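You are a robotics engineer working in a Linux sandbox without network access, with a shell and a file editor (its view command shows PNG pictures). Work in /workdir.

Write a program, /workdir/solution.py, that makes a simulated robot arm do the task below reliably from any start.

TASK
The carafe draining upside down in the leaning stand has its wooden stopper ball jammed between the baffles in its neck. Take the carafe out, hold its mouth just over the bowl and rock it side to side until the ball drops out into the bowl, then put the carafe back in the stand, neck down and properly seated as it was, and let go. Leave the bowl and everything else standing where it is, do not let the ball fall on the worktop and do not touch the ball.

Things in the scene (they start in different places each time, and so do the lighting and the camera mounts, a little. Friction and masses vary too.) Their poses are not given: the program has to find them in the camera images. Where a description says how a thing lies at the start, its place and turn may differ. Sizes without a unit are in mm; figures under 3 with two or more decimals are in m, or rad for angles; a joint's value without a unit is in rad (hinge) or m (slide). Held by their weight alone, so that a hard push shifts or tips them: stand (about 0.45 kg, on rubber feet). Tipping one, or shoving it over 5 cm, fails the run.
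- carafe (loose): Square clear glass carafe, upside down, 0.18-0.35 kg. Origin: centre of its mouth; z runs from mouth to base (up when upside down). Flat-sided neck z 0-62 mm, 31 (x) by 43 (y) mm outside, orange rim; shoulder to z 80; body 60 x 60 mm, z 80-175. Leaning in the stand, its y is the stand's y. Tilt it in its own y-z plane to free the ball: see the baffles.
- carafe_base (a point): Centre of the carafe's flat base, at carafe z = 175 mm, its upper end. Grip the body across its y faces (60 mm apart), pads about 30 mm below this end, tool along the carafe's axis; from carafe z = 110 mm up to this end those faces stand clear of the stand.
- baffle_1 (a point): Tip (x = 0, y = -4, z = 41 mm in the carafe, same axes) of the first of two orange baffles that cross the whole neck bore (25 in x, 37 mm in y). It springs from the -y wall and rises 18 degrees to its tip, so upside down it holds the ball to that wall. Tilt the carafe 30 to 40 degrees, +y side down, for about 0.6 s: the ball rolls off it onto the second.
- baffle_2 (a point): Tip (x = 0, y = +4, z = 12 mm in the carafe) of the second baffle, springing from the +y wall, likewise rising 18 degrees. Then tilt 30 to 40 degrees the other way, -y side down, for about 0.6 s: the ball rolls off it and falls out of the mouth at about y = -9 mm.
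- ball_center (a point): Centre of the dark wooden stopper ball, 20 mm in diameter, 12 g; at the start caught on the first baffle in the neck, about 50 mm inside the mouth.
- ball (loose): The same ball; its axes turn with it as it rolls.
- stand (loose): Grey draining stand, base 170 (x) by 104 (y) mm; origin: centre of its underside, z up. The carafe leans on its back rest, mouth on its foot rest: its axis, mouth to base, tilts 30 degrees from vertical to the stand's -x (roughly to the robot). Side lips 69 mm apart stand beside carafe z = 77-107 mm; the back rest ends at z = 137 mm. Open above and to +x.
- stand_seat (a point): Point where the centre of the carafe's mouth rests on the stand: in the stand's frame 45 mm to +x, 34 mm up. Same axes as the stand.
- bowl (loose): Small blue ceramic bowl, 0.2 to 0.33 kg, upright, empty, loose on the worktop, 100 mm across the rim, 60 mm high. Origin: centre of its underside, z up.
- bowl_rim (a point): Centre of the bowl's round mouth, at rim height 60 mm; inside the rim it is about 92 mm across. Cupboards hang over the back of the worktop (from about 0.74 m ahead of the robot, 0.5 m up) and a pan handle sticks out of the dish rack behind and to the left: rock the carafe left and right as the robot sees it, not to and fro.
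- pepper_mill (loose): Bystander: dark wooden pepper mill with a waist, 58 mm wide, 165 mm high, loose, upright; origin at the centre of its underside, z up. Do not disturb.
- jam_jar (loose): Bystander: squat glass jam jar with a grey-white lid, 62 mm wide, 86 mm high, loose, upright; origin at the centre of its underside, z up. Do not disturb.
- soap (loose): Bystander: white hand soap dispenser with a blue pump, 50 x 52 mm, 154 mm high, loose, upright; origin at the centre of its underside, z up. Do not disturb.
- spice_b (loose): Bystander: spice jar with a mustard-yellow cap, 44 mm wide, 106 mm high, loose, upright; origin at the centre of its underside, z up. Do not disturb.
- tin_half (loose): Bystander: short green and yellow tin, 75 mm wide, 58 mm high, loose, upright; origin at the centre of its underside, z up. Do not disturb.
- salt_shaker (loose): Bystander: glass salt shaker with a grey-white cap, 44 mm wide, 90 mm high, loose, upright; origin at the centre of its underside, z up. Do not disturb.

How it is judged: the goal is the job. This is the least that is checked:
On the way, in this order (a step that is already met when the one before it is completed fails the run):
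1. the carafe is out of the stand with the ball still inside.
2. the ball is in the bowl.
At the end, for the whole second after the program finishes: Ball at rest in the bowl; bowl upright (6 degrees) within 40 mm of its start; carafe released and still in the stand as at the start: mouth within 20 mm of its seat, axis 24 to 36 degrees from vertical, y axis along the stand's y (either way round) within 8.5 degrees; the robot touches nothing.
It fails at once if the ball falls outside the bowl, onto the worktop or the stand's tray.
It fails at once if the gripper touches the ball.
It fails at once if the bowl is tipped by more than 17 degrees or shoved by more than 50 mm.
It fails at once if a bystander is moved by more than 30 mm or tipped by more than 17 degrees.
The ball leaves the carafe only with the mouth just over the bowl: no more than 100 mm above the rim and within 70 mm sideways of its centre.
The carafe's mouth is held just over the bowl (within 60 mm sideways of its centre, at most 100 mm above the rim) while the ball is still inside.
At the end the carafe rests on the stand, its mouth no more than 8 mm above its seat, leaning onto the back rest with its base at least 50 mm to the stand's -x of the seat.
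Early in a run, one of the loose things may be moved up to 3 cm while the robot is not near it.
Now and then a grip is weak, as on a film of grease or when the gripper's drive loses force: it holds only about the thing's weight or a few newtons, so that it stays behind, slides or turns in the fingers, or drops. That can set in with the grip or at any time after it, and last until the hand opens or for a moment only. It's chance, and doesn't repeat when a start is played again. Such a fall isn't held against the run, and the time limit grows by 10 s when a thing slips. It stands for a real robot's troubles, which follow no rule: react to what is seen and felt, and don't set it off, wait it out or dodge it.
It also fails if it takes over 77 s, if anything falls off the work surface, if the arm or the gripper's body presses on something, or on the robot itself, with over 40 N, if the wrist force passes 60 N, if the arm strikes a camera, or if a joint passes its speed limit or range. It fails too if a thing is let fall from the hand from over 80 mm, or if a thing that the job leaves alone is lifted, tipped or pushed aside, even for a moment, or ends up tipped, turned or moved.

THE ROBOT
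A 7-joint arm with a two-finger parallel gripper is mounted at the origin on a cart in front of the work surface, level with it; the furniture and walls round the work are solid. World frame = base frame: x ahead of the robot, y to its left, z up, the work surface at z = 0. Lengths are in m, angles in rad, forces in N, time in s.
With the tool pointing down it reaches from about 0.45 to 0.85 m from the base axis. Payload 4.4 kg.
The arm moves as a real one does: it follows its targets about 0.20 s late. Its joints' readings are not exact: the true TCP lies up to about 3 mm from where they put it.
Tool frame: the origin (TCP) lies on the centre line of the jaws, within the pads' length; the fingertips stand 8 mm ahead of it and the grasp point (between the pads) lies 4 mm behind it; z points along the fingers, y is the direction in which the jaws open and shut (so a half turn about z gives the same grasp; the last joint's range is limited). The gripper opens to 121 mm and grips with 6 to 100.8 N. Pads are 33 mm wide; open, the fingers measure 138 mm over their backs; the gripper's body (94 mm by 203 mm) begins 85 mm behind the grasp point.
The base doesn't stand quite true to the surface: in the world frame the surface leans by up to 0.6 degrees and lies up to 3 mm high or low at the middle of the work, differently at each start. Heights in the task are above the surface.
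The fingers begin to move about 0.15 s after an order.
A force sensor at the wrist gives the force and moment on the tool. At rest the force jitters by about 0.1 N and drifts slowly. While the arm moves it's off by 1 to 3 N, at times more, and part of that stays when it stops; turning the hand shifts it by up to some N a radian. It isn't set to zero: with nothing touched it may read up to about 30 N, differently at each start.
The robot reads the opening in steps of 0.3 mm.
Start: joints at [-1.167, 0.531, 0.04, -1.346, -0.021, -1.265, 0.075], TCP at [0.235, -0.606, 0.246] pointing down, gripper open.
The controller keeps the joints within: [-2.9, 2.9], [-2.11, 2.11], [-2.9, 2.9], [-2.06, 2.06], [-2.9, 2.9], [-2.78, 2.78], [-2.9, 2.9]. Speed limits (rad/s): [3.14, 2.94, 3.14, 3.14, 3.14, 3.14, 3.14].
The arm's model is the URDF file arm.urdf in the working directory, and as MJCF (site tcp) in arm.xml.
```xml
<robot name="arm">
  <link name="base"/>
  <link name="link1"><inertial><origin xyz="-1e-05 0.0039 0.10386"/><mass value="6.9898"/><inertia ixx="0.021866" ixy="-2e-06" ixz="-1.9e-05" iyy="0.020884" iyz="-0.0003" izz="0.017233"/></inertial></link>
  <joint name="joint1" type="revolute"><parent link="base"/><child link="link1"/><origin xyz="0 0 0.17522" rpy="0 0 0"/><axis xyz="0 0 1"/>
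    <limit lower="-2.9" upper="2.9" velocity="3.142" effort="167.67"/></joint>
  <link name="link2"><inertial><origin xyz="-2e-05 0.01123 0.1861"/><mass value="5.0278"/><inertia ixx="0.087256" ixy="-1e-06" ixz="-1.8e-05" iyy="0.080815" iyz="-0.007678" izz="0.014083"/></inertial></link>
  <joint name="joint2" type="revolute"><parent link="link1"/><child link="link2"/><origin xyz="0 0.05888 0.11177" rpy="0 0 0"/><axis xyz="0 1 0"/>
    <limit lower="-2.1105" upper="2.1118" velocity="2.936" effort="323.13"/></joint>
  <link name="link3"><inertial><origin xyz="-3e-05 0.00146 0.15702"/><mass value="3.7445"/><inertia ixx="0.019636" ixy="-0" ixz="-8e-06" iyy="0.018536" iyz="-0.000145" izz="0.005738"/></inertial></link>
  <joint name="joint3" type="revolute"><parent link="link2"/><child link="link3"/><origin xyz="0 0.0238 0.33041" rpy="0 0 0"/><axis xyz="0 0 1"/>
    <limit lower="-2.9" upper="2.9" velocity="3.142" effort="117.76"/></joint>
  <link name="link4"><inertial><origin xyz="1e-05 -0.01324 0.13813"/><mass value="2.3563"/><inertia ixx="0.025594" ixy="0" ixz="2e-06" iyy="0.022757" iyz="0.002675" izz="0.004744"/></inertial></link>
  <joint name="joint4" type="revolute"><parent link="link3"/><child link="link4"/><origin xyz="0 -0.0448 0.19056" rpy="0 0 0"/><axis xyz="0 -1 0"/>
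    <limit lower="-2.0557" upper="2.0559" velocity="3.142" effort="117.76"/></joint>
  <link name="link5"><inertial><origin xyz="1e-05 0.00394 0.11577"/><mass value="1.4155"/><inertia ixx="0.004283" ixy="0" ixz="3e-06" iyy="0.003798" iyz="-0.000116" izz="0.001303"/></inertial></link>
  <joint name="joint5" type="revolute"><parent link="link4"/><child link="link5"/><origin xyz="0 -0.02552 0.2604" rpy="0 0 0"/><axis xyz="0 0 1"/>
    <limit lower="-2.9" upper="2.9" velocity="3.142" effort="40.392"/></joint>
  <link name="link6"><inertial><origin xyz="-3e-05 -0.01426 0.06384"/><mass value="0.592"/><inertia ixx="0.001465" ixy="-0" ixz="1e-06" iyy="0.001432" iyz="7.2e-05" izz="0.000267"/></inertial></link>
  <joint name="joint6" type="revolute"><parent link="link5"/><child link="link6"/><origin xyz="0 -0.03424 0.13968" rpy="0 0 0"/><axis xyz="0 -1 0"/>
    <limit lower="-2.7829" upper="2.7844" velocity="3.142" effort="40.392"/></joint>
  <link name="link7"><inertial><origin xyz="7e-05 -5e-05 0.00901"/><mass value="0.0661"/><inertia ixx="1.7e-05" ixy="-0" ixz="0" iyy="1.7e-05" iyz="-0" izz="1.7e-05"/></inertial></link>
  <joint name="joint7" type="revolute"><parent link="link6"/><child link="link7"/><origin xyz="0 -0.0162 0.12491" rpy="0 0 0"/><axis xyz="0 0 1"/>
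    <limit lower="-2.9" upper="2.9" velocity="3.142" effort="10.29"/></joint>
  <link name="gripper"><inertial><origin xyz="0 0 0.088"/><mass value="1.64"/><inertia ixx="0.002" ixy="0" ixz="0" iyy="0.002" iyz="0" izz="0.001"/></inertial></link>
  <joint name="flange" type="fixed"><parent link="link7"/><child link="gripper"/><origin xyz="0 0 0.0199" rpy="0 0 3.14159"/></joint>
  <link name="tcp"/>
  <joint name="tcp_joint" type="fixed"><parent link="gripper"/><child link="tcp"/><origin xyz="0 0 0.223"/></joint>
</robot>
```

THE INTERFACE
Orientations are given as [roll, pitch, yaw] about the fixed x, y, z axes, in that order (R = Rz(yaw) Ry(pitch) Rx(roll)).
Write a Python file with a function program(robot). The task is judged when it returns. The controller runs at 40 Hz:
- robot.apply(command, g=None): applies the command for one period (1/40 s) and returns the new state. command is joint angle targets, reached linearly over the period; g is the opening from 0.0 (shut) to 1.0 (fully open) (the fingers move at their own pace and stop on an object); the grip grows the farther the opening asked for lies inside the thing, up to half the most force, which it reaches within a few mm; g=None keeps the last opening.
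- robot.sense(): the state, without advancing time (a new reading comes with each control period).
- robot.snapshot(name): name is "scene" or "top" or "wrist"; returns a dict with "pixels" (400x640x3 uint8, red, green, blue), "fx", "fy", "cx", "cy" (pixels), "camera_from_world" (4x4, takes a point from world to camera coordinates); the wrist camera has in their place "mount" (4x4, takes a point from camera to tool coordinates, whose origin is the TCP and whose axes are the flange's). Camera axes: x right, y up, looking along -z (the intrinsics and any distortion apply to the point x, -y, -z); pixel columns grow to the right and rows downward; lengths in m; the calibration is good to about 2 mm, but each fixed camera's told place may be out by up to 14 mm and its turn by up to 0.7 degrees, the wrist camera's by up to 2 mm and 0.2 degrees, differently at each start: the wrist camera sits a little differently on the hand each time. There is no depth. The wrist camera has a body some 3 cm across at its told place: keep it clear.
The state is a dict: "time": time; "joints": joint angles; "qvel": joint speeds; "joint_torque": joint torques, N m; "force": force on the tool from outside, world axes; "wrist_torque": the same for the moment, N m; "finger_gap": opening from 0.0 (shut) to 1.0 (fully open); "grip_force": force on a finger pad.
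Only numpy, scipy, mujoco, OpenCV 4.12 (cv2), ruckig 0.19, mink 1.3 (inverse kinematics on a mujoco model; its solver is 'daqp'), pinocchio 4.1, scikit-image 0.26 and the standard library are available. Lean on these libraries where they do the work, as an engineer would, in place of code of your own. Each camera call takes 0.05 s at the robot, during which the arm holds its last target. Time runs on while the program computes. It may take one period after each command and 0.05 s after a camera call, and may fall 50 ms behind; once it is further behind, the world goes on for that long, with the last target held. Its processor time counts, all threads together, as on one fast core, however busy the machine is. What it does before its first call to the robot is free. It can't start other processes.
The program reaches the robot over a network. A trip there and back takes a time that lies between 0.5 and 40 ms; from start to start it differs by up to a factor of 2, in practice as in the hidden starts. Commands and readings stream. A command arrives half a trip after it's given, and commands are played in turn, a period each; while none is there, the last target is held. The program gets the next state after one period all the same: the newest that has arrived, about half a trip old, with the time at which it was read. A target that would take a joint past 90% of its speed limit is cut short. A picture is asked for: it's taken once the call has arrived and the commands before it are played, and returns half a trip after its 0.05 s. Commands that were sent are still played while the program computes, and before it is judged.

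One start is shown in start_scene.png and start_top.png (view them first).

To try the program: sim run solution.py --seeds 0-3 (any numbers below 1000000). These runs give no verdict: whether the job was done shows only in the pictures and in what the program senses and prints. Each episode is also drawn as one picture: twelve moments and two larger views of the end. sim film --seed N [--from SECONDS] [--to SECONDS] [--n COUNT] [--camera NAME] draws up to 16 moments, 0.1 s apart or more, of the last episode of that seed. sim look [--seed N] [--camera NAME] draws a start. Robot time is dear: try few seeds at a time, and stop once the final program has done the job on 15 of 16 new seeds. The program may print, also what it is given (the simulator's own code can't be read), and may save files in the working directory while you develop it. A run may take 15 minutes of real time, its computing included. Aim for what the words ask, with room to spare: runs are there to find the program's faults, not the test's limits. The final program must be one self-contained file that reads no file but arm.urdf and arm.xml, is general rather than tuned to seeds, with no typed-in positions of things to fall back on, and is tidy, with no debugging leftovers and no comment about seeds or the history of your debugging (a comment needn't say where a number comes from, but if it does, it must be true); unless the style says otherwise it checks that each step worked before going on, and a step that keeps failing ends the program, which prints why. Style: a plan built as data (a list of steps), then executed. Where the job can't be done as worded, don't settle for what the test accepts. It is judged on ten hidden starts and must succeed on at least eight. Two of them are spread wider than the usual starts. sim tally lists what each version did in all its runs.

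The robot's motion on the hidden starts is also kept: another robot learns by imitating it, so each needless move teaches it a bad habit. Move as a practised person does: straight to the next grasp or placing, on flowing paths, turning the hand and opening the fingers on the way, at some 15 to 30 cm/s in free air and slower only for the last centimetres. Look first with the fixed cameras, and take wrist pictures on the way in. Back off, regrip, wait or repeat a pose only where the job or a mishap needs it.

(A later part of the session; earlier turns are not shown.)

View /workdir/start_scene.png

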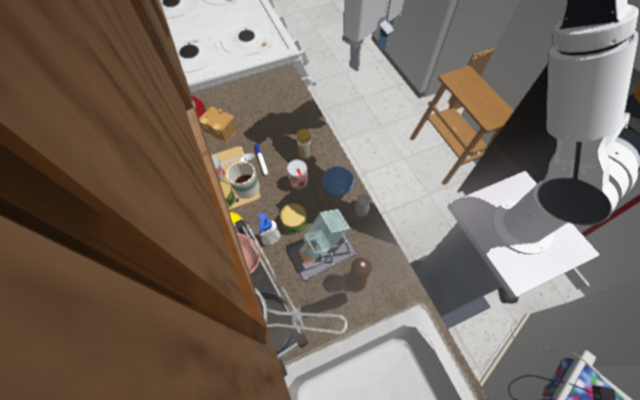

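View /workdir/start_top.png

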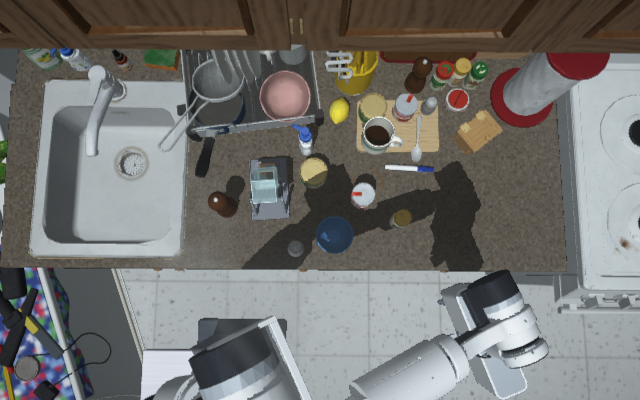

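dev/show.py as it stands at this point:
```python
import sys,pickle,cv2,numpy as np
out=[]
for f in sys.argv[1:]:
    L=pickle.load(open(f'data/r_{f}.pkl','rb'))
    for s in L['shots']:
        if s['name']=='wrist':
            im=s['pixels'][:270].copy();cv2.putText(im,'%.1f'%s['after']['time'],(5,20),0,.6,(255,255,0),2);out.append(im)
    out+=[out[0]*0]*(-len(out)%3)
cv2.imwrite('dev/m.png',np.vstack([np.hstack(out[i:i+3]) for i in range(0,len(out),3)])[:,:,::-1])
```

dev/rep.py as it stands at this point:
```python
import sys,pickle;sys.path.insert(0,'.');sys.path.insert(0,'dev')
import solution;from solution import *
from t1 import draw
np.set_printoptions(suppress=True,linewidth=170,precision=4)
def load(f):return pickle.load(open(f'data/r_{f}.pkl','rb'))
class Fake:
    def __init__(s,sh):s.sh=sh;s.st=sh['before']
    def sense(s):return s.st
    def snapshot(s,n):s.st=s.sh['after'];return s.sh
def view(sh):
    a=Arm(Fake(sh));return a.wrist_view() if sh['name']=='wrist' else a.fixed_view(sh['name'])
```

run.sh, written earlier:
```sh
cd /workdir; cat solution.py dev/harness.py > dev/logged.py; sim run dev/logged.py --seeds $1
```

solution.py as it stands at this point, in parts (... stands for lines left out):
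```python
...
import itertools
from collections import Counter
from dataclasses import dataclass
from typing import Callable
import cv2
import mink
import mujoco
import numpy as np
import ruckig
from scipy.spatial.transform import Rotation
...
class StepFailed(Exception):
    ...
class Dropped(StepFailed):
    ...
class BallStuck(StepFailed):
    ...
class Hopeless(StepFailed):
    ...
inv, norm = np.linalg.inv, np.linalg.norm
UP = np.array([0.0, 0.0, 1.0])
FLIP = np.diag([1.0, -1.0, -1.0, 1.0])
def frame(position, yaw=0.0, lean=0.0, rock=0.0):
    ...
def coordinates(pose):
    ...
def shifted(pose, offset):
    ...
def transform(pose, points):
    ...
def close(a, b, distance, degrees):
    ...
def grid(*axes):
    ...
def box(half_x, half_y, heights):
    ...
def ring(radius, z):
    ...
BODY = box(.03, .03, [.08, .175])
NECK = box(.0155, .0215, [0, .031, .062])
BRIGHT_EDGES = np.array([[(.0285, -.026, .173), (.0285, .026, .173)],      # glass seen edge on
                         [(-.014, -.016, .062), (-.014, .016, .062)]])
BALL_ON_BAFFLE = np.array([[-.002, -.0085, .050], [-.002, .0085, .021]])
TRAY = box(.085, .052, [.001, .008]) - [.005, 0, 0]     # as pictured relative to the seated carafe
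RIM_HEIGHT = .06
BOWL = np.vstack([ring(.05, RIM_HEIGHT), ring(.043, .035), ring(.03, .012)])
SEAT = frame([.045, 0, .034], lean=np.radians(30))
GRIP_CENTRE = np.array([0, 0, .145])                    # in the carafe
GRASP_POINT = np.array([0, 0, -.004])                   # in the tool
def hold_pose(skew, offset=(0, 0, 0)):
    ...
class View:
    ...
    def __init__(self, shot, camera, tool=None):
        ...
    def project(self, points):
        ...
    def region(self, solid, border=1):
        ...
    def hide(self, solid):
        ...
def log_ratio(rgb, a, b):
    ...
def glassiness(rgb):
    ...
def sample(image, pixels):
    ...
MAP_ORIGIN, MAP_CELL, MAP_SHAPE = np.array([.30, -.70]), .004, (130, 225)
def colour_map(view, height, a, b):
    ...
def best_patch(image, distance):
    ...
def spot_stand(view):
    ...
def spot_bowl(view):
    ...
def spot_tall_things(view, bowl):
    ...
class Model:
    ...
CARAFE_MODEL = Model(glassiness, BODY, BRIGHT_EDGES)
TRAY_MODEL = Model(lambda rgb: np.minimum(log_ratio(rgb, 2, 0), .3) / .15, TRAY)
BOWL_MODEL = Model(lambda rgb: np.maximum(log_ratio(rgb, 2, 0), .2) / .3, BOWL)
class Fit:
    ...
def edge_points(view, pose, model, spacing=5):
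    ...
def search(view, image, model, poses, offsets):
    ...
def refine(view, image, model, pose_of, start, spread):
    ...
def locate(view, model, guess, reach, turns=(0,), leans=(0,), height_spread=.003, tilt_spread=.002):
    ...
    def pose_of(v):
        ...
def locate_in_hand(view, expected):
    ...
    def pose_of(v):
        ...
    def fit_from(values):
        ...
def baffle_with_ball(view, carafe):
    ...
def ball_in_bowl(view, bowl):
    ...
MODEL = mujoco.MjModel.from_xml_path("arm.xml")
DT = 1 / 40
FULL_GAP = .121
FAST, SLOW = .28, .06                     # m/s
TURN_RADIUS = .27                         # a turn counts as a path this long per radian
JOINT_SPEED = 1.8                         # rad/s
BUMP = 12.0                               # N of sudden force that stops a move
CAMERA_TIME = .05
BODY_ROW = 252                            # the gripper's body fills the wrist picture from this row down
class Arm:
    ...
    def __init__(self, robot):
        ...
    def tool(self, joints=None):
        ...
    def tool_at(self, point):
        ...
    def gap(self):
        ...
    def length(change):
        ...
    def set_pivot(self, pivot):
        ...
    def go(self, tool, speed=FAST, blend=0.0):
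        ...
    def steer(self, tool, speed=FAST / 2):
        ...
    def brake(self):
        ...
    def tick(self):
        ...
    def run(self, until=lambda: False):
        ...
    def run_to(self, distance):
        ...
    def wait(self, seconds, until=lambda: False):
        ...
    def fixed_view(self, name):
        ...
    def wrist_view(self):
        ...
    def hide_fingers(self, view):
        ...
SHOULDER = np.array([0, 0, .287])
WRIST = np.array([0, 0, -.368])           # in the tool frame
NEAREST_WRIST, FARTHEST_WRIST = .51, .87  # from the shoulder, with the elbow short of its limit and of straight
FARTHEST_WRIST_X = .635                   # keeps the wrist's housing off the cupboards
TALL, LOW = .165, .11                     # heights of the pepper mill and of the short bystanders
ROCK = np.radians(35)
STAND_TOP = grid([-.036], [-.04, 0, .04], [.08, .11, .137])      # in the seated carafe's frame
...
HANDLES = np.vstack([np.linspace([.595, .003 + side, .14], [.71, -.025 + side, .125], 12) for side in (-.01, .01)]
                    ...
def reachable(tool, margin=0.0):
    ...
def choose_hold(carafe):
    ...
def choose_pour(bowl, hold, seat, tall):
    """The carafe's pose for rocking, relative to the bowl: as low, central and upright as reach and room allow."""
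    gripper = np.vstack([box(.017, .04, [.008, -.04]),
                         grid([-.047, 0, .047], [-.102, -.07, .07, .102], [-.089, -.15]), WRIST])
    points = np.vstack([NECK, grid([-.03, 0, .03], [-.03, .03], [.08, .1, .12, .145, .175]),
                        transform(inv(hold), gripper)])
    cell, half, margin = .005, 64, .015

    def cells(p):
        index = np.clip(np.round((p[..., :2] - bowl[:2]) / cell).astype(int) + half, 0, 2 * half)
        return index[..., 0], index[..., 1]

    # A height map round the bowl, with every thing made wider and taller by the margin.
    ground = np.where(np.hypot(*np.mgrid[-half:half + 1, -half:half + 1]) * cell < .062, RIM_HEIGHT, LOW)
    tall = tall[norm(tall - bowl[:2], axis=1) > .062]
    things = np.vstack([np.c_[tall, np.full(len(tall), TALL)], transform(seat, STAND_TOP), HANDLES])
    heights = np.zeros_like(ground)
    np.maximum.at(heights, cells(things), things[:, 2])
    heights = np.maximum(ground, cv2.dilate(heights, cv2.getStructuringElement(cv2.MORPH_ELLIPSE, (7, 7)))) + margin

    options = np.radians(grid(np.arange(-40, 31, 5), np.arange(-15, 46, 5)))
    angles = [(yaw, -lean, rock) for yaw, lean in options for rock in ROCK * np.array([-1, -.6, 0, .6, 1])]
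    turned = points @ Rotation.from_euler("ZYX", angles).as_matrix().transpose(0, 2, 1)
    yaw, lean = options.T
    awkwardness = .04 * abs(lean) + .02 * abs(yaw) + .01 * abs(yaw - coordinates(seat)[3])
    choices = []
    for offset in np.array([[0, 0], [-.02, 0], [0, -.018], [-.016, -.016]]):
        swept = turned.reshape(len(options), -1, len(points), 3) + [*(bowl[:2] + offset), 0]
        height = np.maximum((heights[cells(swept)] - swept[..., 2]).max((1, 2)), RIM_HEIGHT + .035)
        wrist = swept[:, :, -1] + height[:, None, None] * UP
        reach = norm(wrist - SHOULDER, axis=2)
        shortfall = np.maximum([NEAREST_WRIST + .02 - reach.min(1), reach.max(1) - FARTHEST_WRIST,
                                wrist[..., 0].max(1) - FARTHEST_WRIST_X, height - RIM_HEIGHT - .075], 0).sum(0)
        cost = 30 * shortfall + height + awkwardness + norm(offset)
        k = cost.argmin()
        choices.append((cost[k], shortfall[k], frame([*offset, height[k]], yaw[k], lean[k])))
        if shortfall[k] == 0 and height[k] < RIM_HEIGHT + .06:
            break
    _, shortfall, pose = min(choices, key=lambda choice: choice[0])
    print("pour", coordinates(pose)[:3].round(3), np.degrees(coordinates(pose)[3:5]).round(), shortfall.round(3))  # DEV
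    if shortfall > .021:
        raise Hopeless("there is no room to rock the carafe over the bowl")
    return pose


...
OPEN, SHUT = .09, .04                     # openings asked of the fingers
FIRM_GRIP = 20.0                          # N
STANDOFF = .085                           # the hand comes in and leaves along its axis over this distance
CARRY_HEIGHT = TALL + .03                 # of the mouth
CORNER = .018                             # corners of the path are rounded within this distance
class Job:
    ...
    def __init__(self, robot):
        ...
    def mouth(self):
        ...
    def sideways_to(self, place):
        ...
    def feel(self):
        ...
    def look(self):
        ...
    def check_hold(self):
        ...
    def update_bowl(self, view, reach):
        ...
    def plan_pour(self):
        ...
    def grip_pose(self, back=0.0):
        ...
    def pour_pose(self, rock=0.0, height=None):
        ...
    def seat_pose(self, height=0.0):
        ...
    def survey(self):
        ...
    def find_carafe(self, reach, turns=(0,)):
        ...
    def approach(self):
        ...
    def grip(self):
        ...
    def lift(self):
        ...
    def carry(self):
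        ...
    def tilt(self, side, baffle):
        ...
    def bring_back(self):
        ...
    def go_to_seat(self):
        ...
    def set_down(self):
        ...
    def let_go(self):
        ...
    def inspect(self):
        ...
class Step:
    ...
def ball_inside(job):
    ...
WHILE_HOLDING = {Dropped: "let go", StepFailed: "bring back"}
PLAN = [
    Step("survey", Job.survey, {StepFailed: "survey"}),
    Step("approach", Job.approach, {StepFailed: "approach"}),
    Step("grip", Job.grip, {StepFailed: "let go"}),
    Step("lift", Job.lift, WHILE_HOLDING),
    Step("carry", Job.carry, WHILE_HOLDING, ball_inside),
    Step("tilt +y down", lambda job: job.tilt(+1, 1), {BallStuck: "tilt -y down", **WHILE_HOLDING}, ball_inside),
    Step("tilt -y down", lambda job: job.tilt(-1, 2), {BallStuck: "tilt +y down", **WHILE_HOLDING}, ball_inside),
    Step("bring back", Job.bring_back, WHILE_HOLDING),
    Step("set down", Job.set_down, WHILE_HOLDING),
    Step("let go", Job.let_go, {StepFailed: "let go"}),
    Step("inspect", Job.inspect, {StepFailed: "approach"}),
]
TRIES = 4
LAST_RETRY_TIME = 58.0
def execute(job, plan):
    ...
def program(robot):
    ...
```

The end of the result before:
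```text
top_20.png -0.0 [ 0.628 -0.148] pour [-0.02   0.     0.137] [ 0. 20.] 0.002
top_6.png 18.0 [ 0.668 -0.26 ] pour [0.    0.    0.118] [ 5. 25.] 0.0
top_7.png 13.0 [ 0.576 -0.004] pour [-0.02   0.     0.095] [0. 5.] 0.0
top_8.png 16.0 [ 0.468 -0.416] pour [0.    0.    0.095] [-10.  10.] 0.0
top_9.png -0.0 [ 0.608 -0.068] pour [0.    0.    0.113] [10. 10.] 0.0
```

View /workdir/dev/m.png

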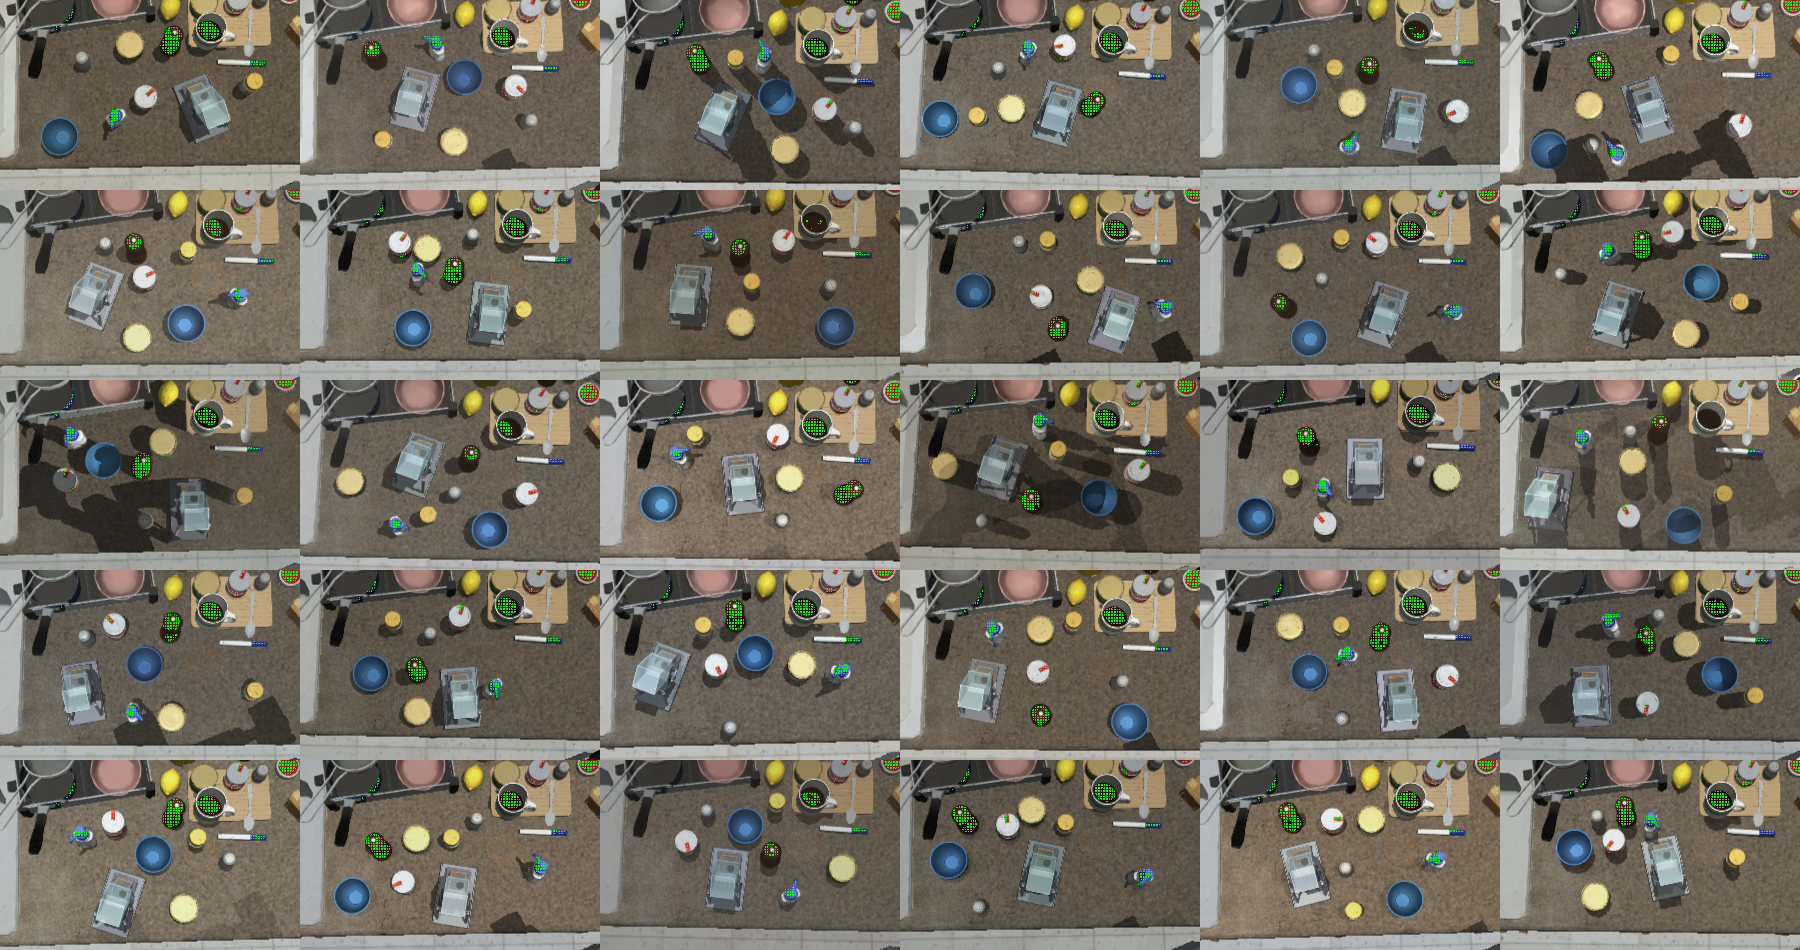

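```bash
cd /workdir; python3 - <<'E'
s=open('solution.py').read()
s=s.replace("frame([*offset, height[k]], yaw[k], lean[k])))","frame([*offset, min(height[k], RIM_HEIGHT + .09)], yaw[k], lean[k])))").replace("shortfall > .021","shortfall > .025")
open('solution.py','w').write(s)
E
bash dev/run.sh 20,7,25,30
```

```text
seed 20: ran (14.03 s)
  peaks (forces smoothed over 0.04 s; joint_speed as a share of its limit): {'wrist_N': 7.07, 'joint_speed': 0.53}
  printed:
    data/r_80822.pkl
    locate 8 2 [ 0.5274 -0.4057  0.0329  0.0145  0.5249  0.0003] 0.99 0.0005
    locate 8 2 [ 0.527  -0.405   0.0319  0.0184  0.5259  0.0003] 1.0 0.0007
    in hand [-0.0002 -0.0006  0.0007  0.0078] 0.96
    pour [-0.02   0.     0.134] [10.  5.] 0.0
    in hand [-0.0002 -0.0006  0.0009  0.0082] 0.95
    in hand [-0.0003 -0.0006  0.0009  0.0067] 0.96
    locate 72 0 [ 0.6074 -0.1759 -0.0002  0.014  -0.     -0.    ] 0.98 0.0006
    in hand [-0.0001 -0.0006  0.001   0.0103] 0.95
    locate 72 0 [ 0.6085 -0.1774 -0.0007 -0.0027 -0.0001  0.0001] 1.0 0.0006
    in hand [-0.0006 -0.0004  0.0013  0.0107] 0.91
    locate 72 0 [ 0.6101 -0.1738 -0.0007 -0.0239  0.     -0.    ] 0.97 0.0007
    baffles [-0.028  0.049]
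    in hand [-0.0003 -0.0007  0.0006  0.0056] 0.78
    baffles [-0.008 -0.005]
    in hand [-0.0004 -0.0005  0.001   0.0093] 0.94
    locate 8 0 [ 0.4834 -0.4057 -0.0019 -0.0696  0.      0.    ] 0.0 inf
    in hand [-0.0003 -0.0005  0.001   0.0067] 0.94
    locate 8 2 [ 0.5283 -0.4056  0.0318  0.0229  0.5348  0.0057] 0.94 0.0017
    done: the ball is in the bowl and the carafe is seated in the stand
seed 7: ran (14.32 s)
  peaks (forces smoothed over 0.04 s; joint_speed as a share of its limit): {'wrist_N': 6.7, 'joint_speed': 0.41}
  printed:
    data/r_20351.pkl
    locate 8 2 [ 0.5614 -0.3009  0.031  -0.224   0.5248 -0.0004] 0.98 0.0005
    locate 8 2 [ 0.5617 -0.2996  0.0303 -0.2223  0.5257 -0.0004] 0.88 0.0005
    in hand [ 0.0001 -0.0012 -0.0004  0.2586] 0.99
    pour [0.    0.    0.095] [0. 5.] 0.0
    in hand [ 0.     -0.0012 -0.0002  0.2585] 0.99
    in hand [ 0.0001 -0.0012 -0.0006  0.2565] 0.95
    locate 72 0 [ 0.5463 -0.0437  0.      0.0005  0.     -0.    ] 1.0 0.0005
    in hand [ 0.0003 -0.0013 -0.0009  0.2591] 0.81
    locate 72 0 [ 0.5476 -0.0443 -0.0004  0.0142 -0.      0.0001] 1.0 0.0004
    in hand [-0.     -0.0008  0.0005  0.2659] 0.72
    locate 72 0 [ 0.5498 -0.0426 -0.0003 -0.0043 -0.      0.    ] 0.77 0.0006
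    baffles [-0.007  0.064]
    in hand [ 0.0003 -0.0014 -0.0007  0.2624] 0.73
    baffles [0.009 0.004]
    in hand [ 0.0002 -0.0012 -0.0003  0.2629] 0.83
    locate 8 0 [ 0.5191 -0.2911 -0.0021 -0.2193  0.0001  0.0002] 0.85 0.0004
    in hand [ 0.     -0.0012 -0.0002  0.2582] 0.99
    locate 8 2 [ 0.5642 -0.2985  0.032  -0.2202  0.5398 -0.0082] 1.0 0.0011
    done: the ball is in the bowl and the carafe is seated in the stand
seed 25: ran (15.97 s)
  peaks (forces smoothed over 0.04 s; joint_speed as a share of its limit): {'wrist_N': 6.5, 'joint_speed': 0.44}
  printed:
    data/r_6630.pkl
    locate 8 2 [ 0.5527 -0.031   0.0305 -0.1179  0.5233 -0.    ] 0.74 0.0007
    locate 8 2 [ 0.5512 -0.032   0.0312 -0.1071  0.5227  0.0001] 0.99 0.0004
    in hand [-0.0006 -0.0022  0.0018  0.5039] 0.98
    pour [0.    0.    0.095] [-10.  10.] 0.0
    in hand [-0.0006 -0.0022  0.0021  0.5051] 0.94
    in hand [-0.0006 -0.0022  0.0019  0.5035] 0.99
    locate 72 0 [ 0.4324 -0.392  -0.0002 -0.0133  0.     -0.0001] 1.0 0.0009
    in hand [-0.0006 -0.0023  0.0012  0.5055] 0.87
    locate 72 0 [ 0.4313 -0.3918 -0.0007  0.017   0.0001 -0.0001] 1.0 0.0005
    pour [0.    0.    0.095] [-10.  10.] 0.0
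    in hand [-0.001  -0.0019  0.003   0.5149] 0.78
    locate 72 0 [ 0.4331 -0.3901 -0.0009  0.032   0.      0.    ] 0.95 0.0006
    baffles [0.013 0.053]
    in hand [-0.0005 -0.0023  0.0008  0.5019] 0.98
    baffles [0.02  0.006]
    in hand [-0.0006 -0.0024  0.0009  0.5029] 0.91
    locate 8 0 [ 0.5072 -0.0256 -0.0034 -0.1023  0.     -0.0001] 0.87 0.0003
    in hand [-0.0005 -0.0022  0.0017  0.5031] 0.91
    locate 8 2 [ 0.5525 -0.0301  0.0297 -0.1016  0.526   0.0005] 1.0 0.0008
    done: the ball is in the bowl and the carafe is seated in the stand
seed 30: ran (15.4 s)
  peaks (forces smoothed over 0.04 s; joint_speed as a share of its limit): {'wrist_N': 6.61, 'joint_speed': 0.54}
  printed:
    data/r_17145.pkl
    locate 8 2 [ 0.5288 -0.1176  0.0361  0.0664  0.5247 -0.    ] 0.72 0.0007
    locate 8 2 [ 0.5299 -0.1157  0.0303  0.0747  0.5251  0.0002] 0.82 0.0004
    in hand [-0.0033 -0.0007  0.0044  0.5238] 0.9
    pour [0.    0.    0.099] [-20.  30.] 0.0
    in hand [-0.0034 -0.0007  0.0046  0.5252] 0.9
    in hand [-0.0034 -0.0007  0.0042  0.5224] 0.9
    locate 72 0 [ 0.5373 -0.4689 -0.0004 -0.0092  0.     -0.    ] 1.0 0.0008
    in hand [-0.0034 -0.0006  0.005   0.5261] 0.88
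    locate 72 0 [ 0.5372 -0.4697 -0.0005  0.0138 -0.0001 -0.    ] 0.98 0.0005
    pour [0.    0.    0.099] [-20.  30.] 0.0
    in hand [-0.0034 -0.0007  0.0046  0.5164] 0.86
    locate 72 0 [ 0.5388 -0.4669 -0.0006  0.015   0.0001 -0.    ] 0.91 0.0006
    baffles [0.003 0.051]
    in hand [-0.0034 -0.0008  0.0036  0.5167] 0.96
    baffles [0.012 0.02 ]
    in hand [-0.0034 -0.0006  0.0051  0.5247] 0.88
    locate 8 0 [ 0.4853 -0.1197 -0.0064  0.0767  0.     -0.    ] 0.72 0.0005
    in hand [-0.0034 -0.0007  0.0044  0.5214] 0.9
    locate 8 2 [ 0.5314 -0.1156  0.0288  0.0778  0.5557  0.0024] 0.94 0.0009
    done: the ball is in the bowl and the carafe is seated in the stand
seed 7 drawn, picture: /workdir/pics/film_12_7.png
seed 20 drawn, picture: /workdir/pics/film_12_20.png
seed 25 drawn, picture: /workdir/pics/film_12_25.png
seed 30 drawn, picture: /workdir/pics/film_12_30.png
4 run
```

```bash
cd /workdir; python3 dev/show.py 17145; cp dev/m.png dev/z.png; cat > dev/sp.py <<'E'
from rep import *
rows=[]
for f in sys.argv[1:]:
    L=load(f);a=Arm(Fake(L['shots'][0]));S=L['states'];T=np.array([s['time'] for s in S]);P=np.array([a.tool(s['joints'])[:3,3] for s in S]);F=np.array([s['force'] for s in S])
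    v=norm(P[2:]-P[:-2],axis=1)/(T[2:]-T[:-2]);im=np.full((260,1800,3),255,np.uint8);k=1800/max(T[-1],16)
    def pl(t,y,c):cv2.polylines(im,[np.c_[t*k,250-y].astype(np.int32)],0,c)
    for y in(0,.1,.2,.3):pl(np.array([0,99]),np.array([y,y])*600,(220,220,220))
    for s in L['shots']:cv2.line(im,(int(s['before']['time']*k),0),(int(s['before']['time']*k),260),(200,230,200))
    pl(T[1:-1],v*600,(0,0,255));pl(T,P[:,2]*600,(255,0,0));pl(T,np.array([s['grip_force'] for s in S])*2,(0,150,0));pl(T,norm(F-F[0],axis=1)*8,(0,0,0));rows.append(im)
    u=F[0];m=0
    for x in F:p=x-u;u=u+.03*p;m=max(m,norm(p))
    d=np.diff(T);print(f,'push',round(m,1),'gaps',[(round(T[i],1).item(),round(d[i],2).item()) for i in np.where(d>.03)[0]],'j4',min(s['joints'][3] for s in S).round(3))
    print('  ease',[round(float(s['grip_force']),1) for s,c in zip(S,L['cmd']) if .45<c[1]<.55])
cv2.imwrite('dev/m.png',np.vstack(rows))
E
python3 dev/sp.py 80822 20351 6630 17145
```

View /workdir/dev/m.png

View /workdir/dev/z.png

View /workdir/pics/film_12_20.png

```text
80822 push 6.9 gaps [(1.5, 0.1), (2.0, 0.09), (2.7, 0.09), (3.0, 0.1), (3.6, 0.09), (4.3, 0.1), (4.8, 0.09), (6.6, 0.09), (8.5, 0.1), (9.7, 0.09), (10.7, 0.09)] j4 -1.89
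  ease [50.4, 50.4, 50.4, 50.4, 50.4, 50.4, 50.4, 50.4, 50.4, 50.4, 50.4, 40.6, 39.9, 39.8, 39.8, 39.8, 39.8]
20351 push 6.5 gaps [(1.6, 0.08), (2.1, 0.09), (2.8, 0.09), (3.1, 0.09), (3.7, 0.09), (4.4, 0.09), (4.9, 0.09), (6.8, 0.08), (8.8, 0.09), (10.0, 0.09), (11.0, 0.08)] j4 -1.956
  ease [50.4, 50.4, 50.4, 50.4, 50.4, 50.4, 50.4, 50.4, 50.4, 50.4, 50.4, 40.6, 39.9, 39.9, 39.9, 39.9, 39.9]
6630 push 6.2 gaps [(2.4, 0.09), (2.8, 0.08), (3.6, 0.09), (3.9, 0.09), (4.4, 0.09), (5.2, 0.09), (6.1, 0.09), (8.0, 0.08), (9.9, 0.09), (11.6, 0.09), (12.6, 0.09)] j4 -1.966
  ease [50.3, 50.3, 50.3, 50.3, 50.3, 50.3, 50.3, 50.3, 50.3, 50.3, 50.3, 41.6, 40.8, 40.7, 40.7, 40.7, 40.7]
17145 push 6.6 gaps [(2.0, 0.09), (2.5, 0.09), (3.2, 0.08), (3.5, 0.09), (4.1, 0.09), (4.8, 0.09), (5.6, 0.09), (7.5, 0.09), (9.5, 0.09), (11.0, 0.08), (12.1, 0.09)] j4 -1.981
  ease [50.3, 50.3, 50.3, 50.3, 50.3, 50.3, 50.3, 50.3, 50.3, 50.3, 50.3, 42.0, 41.2, 41.1, 41.1, 41.1, 41.1]
```

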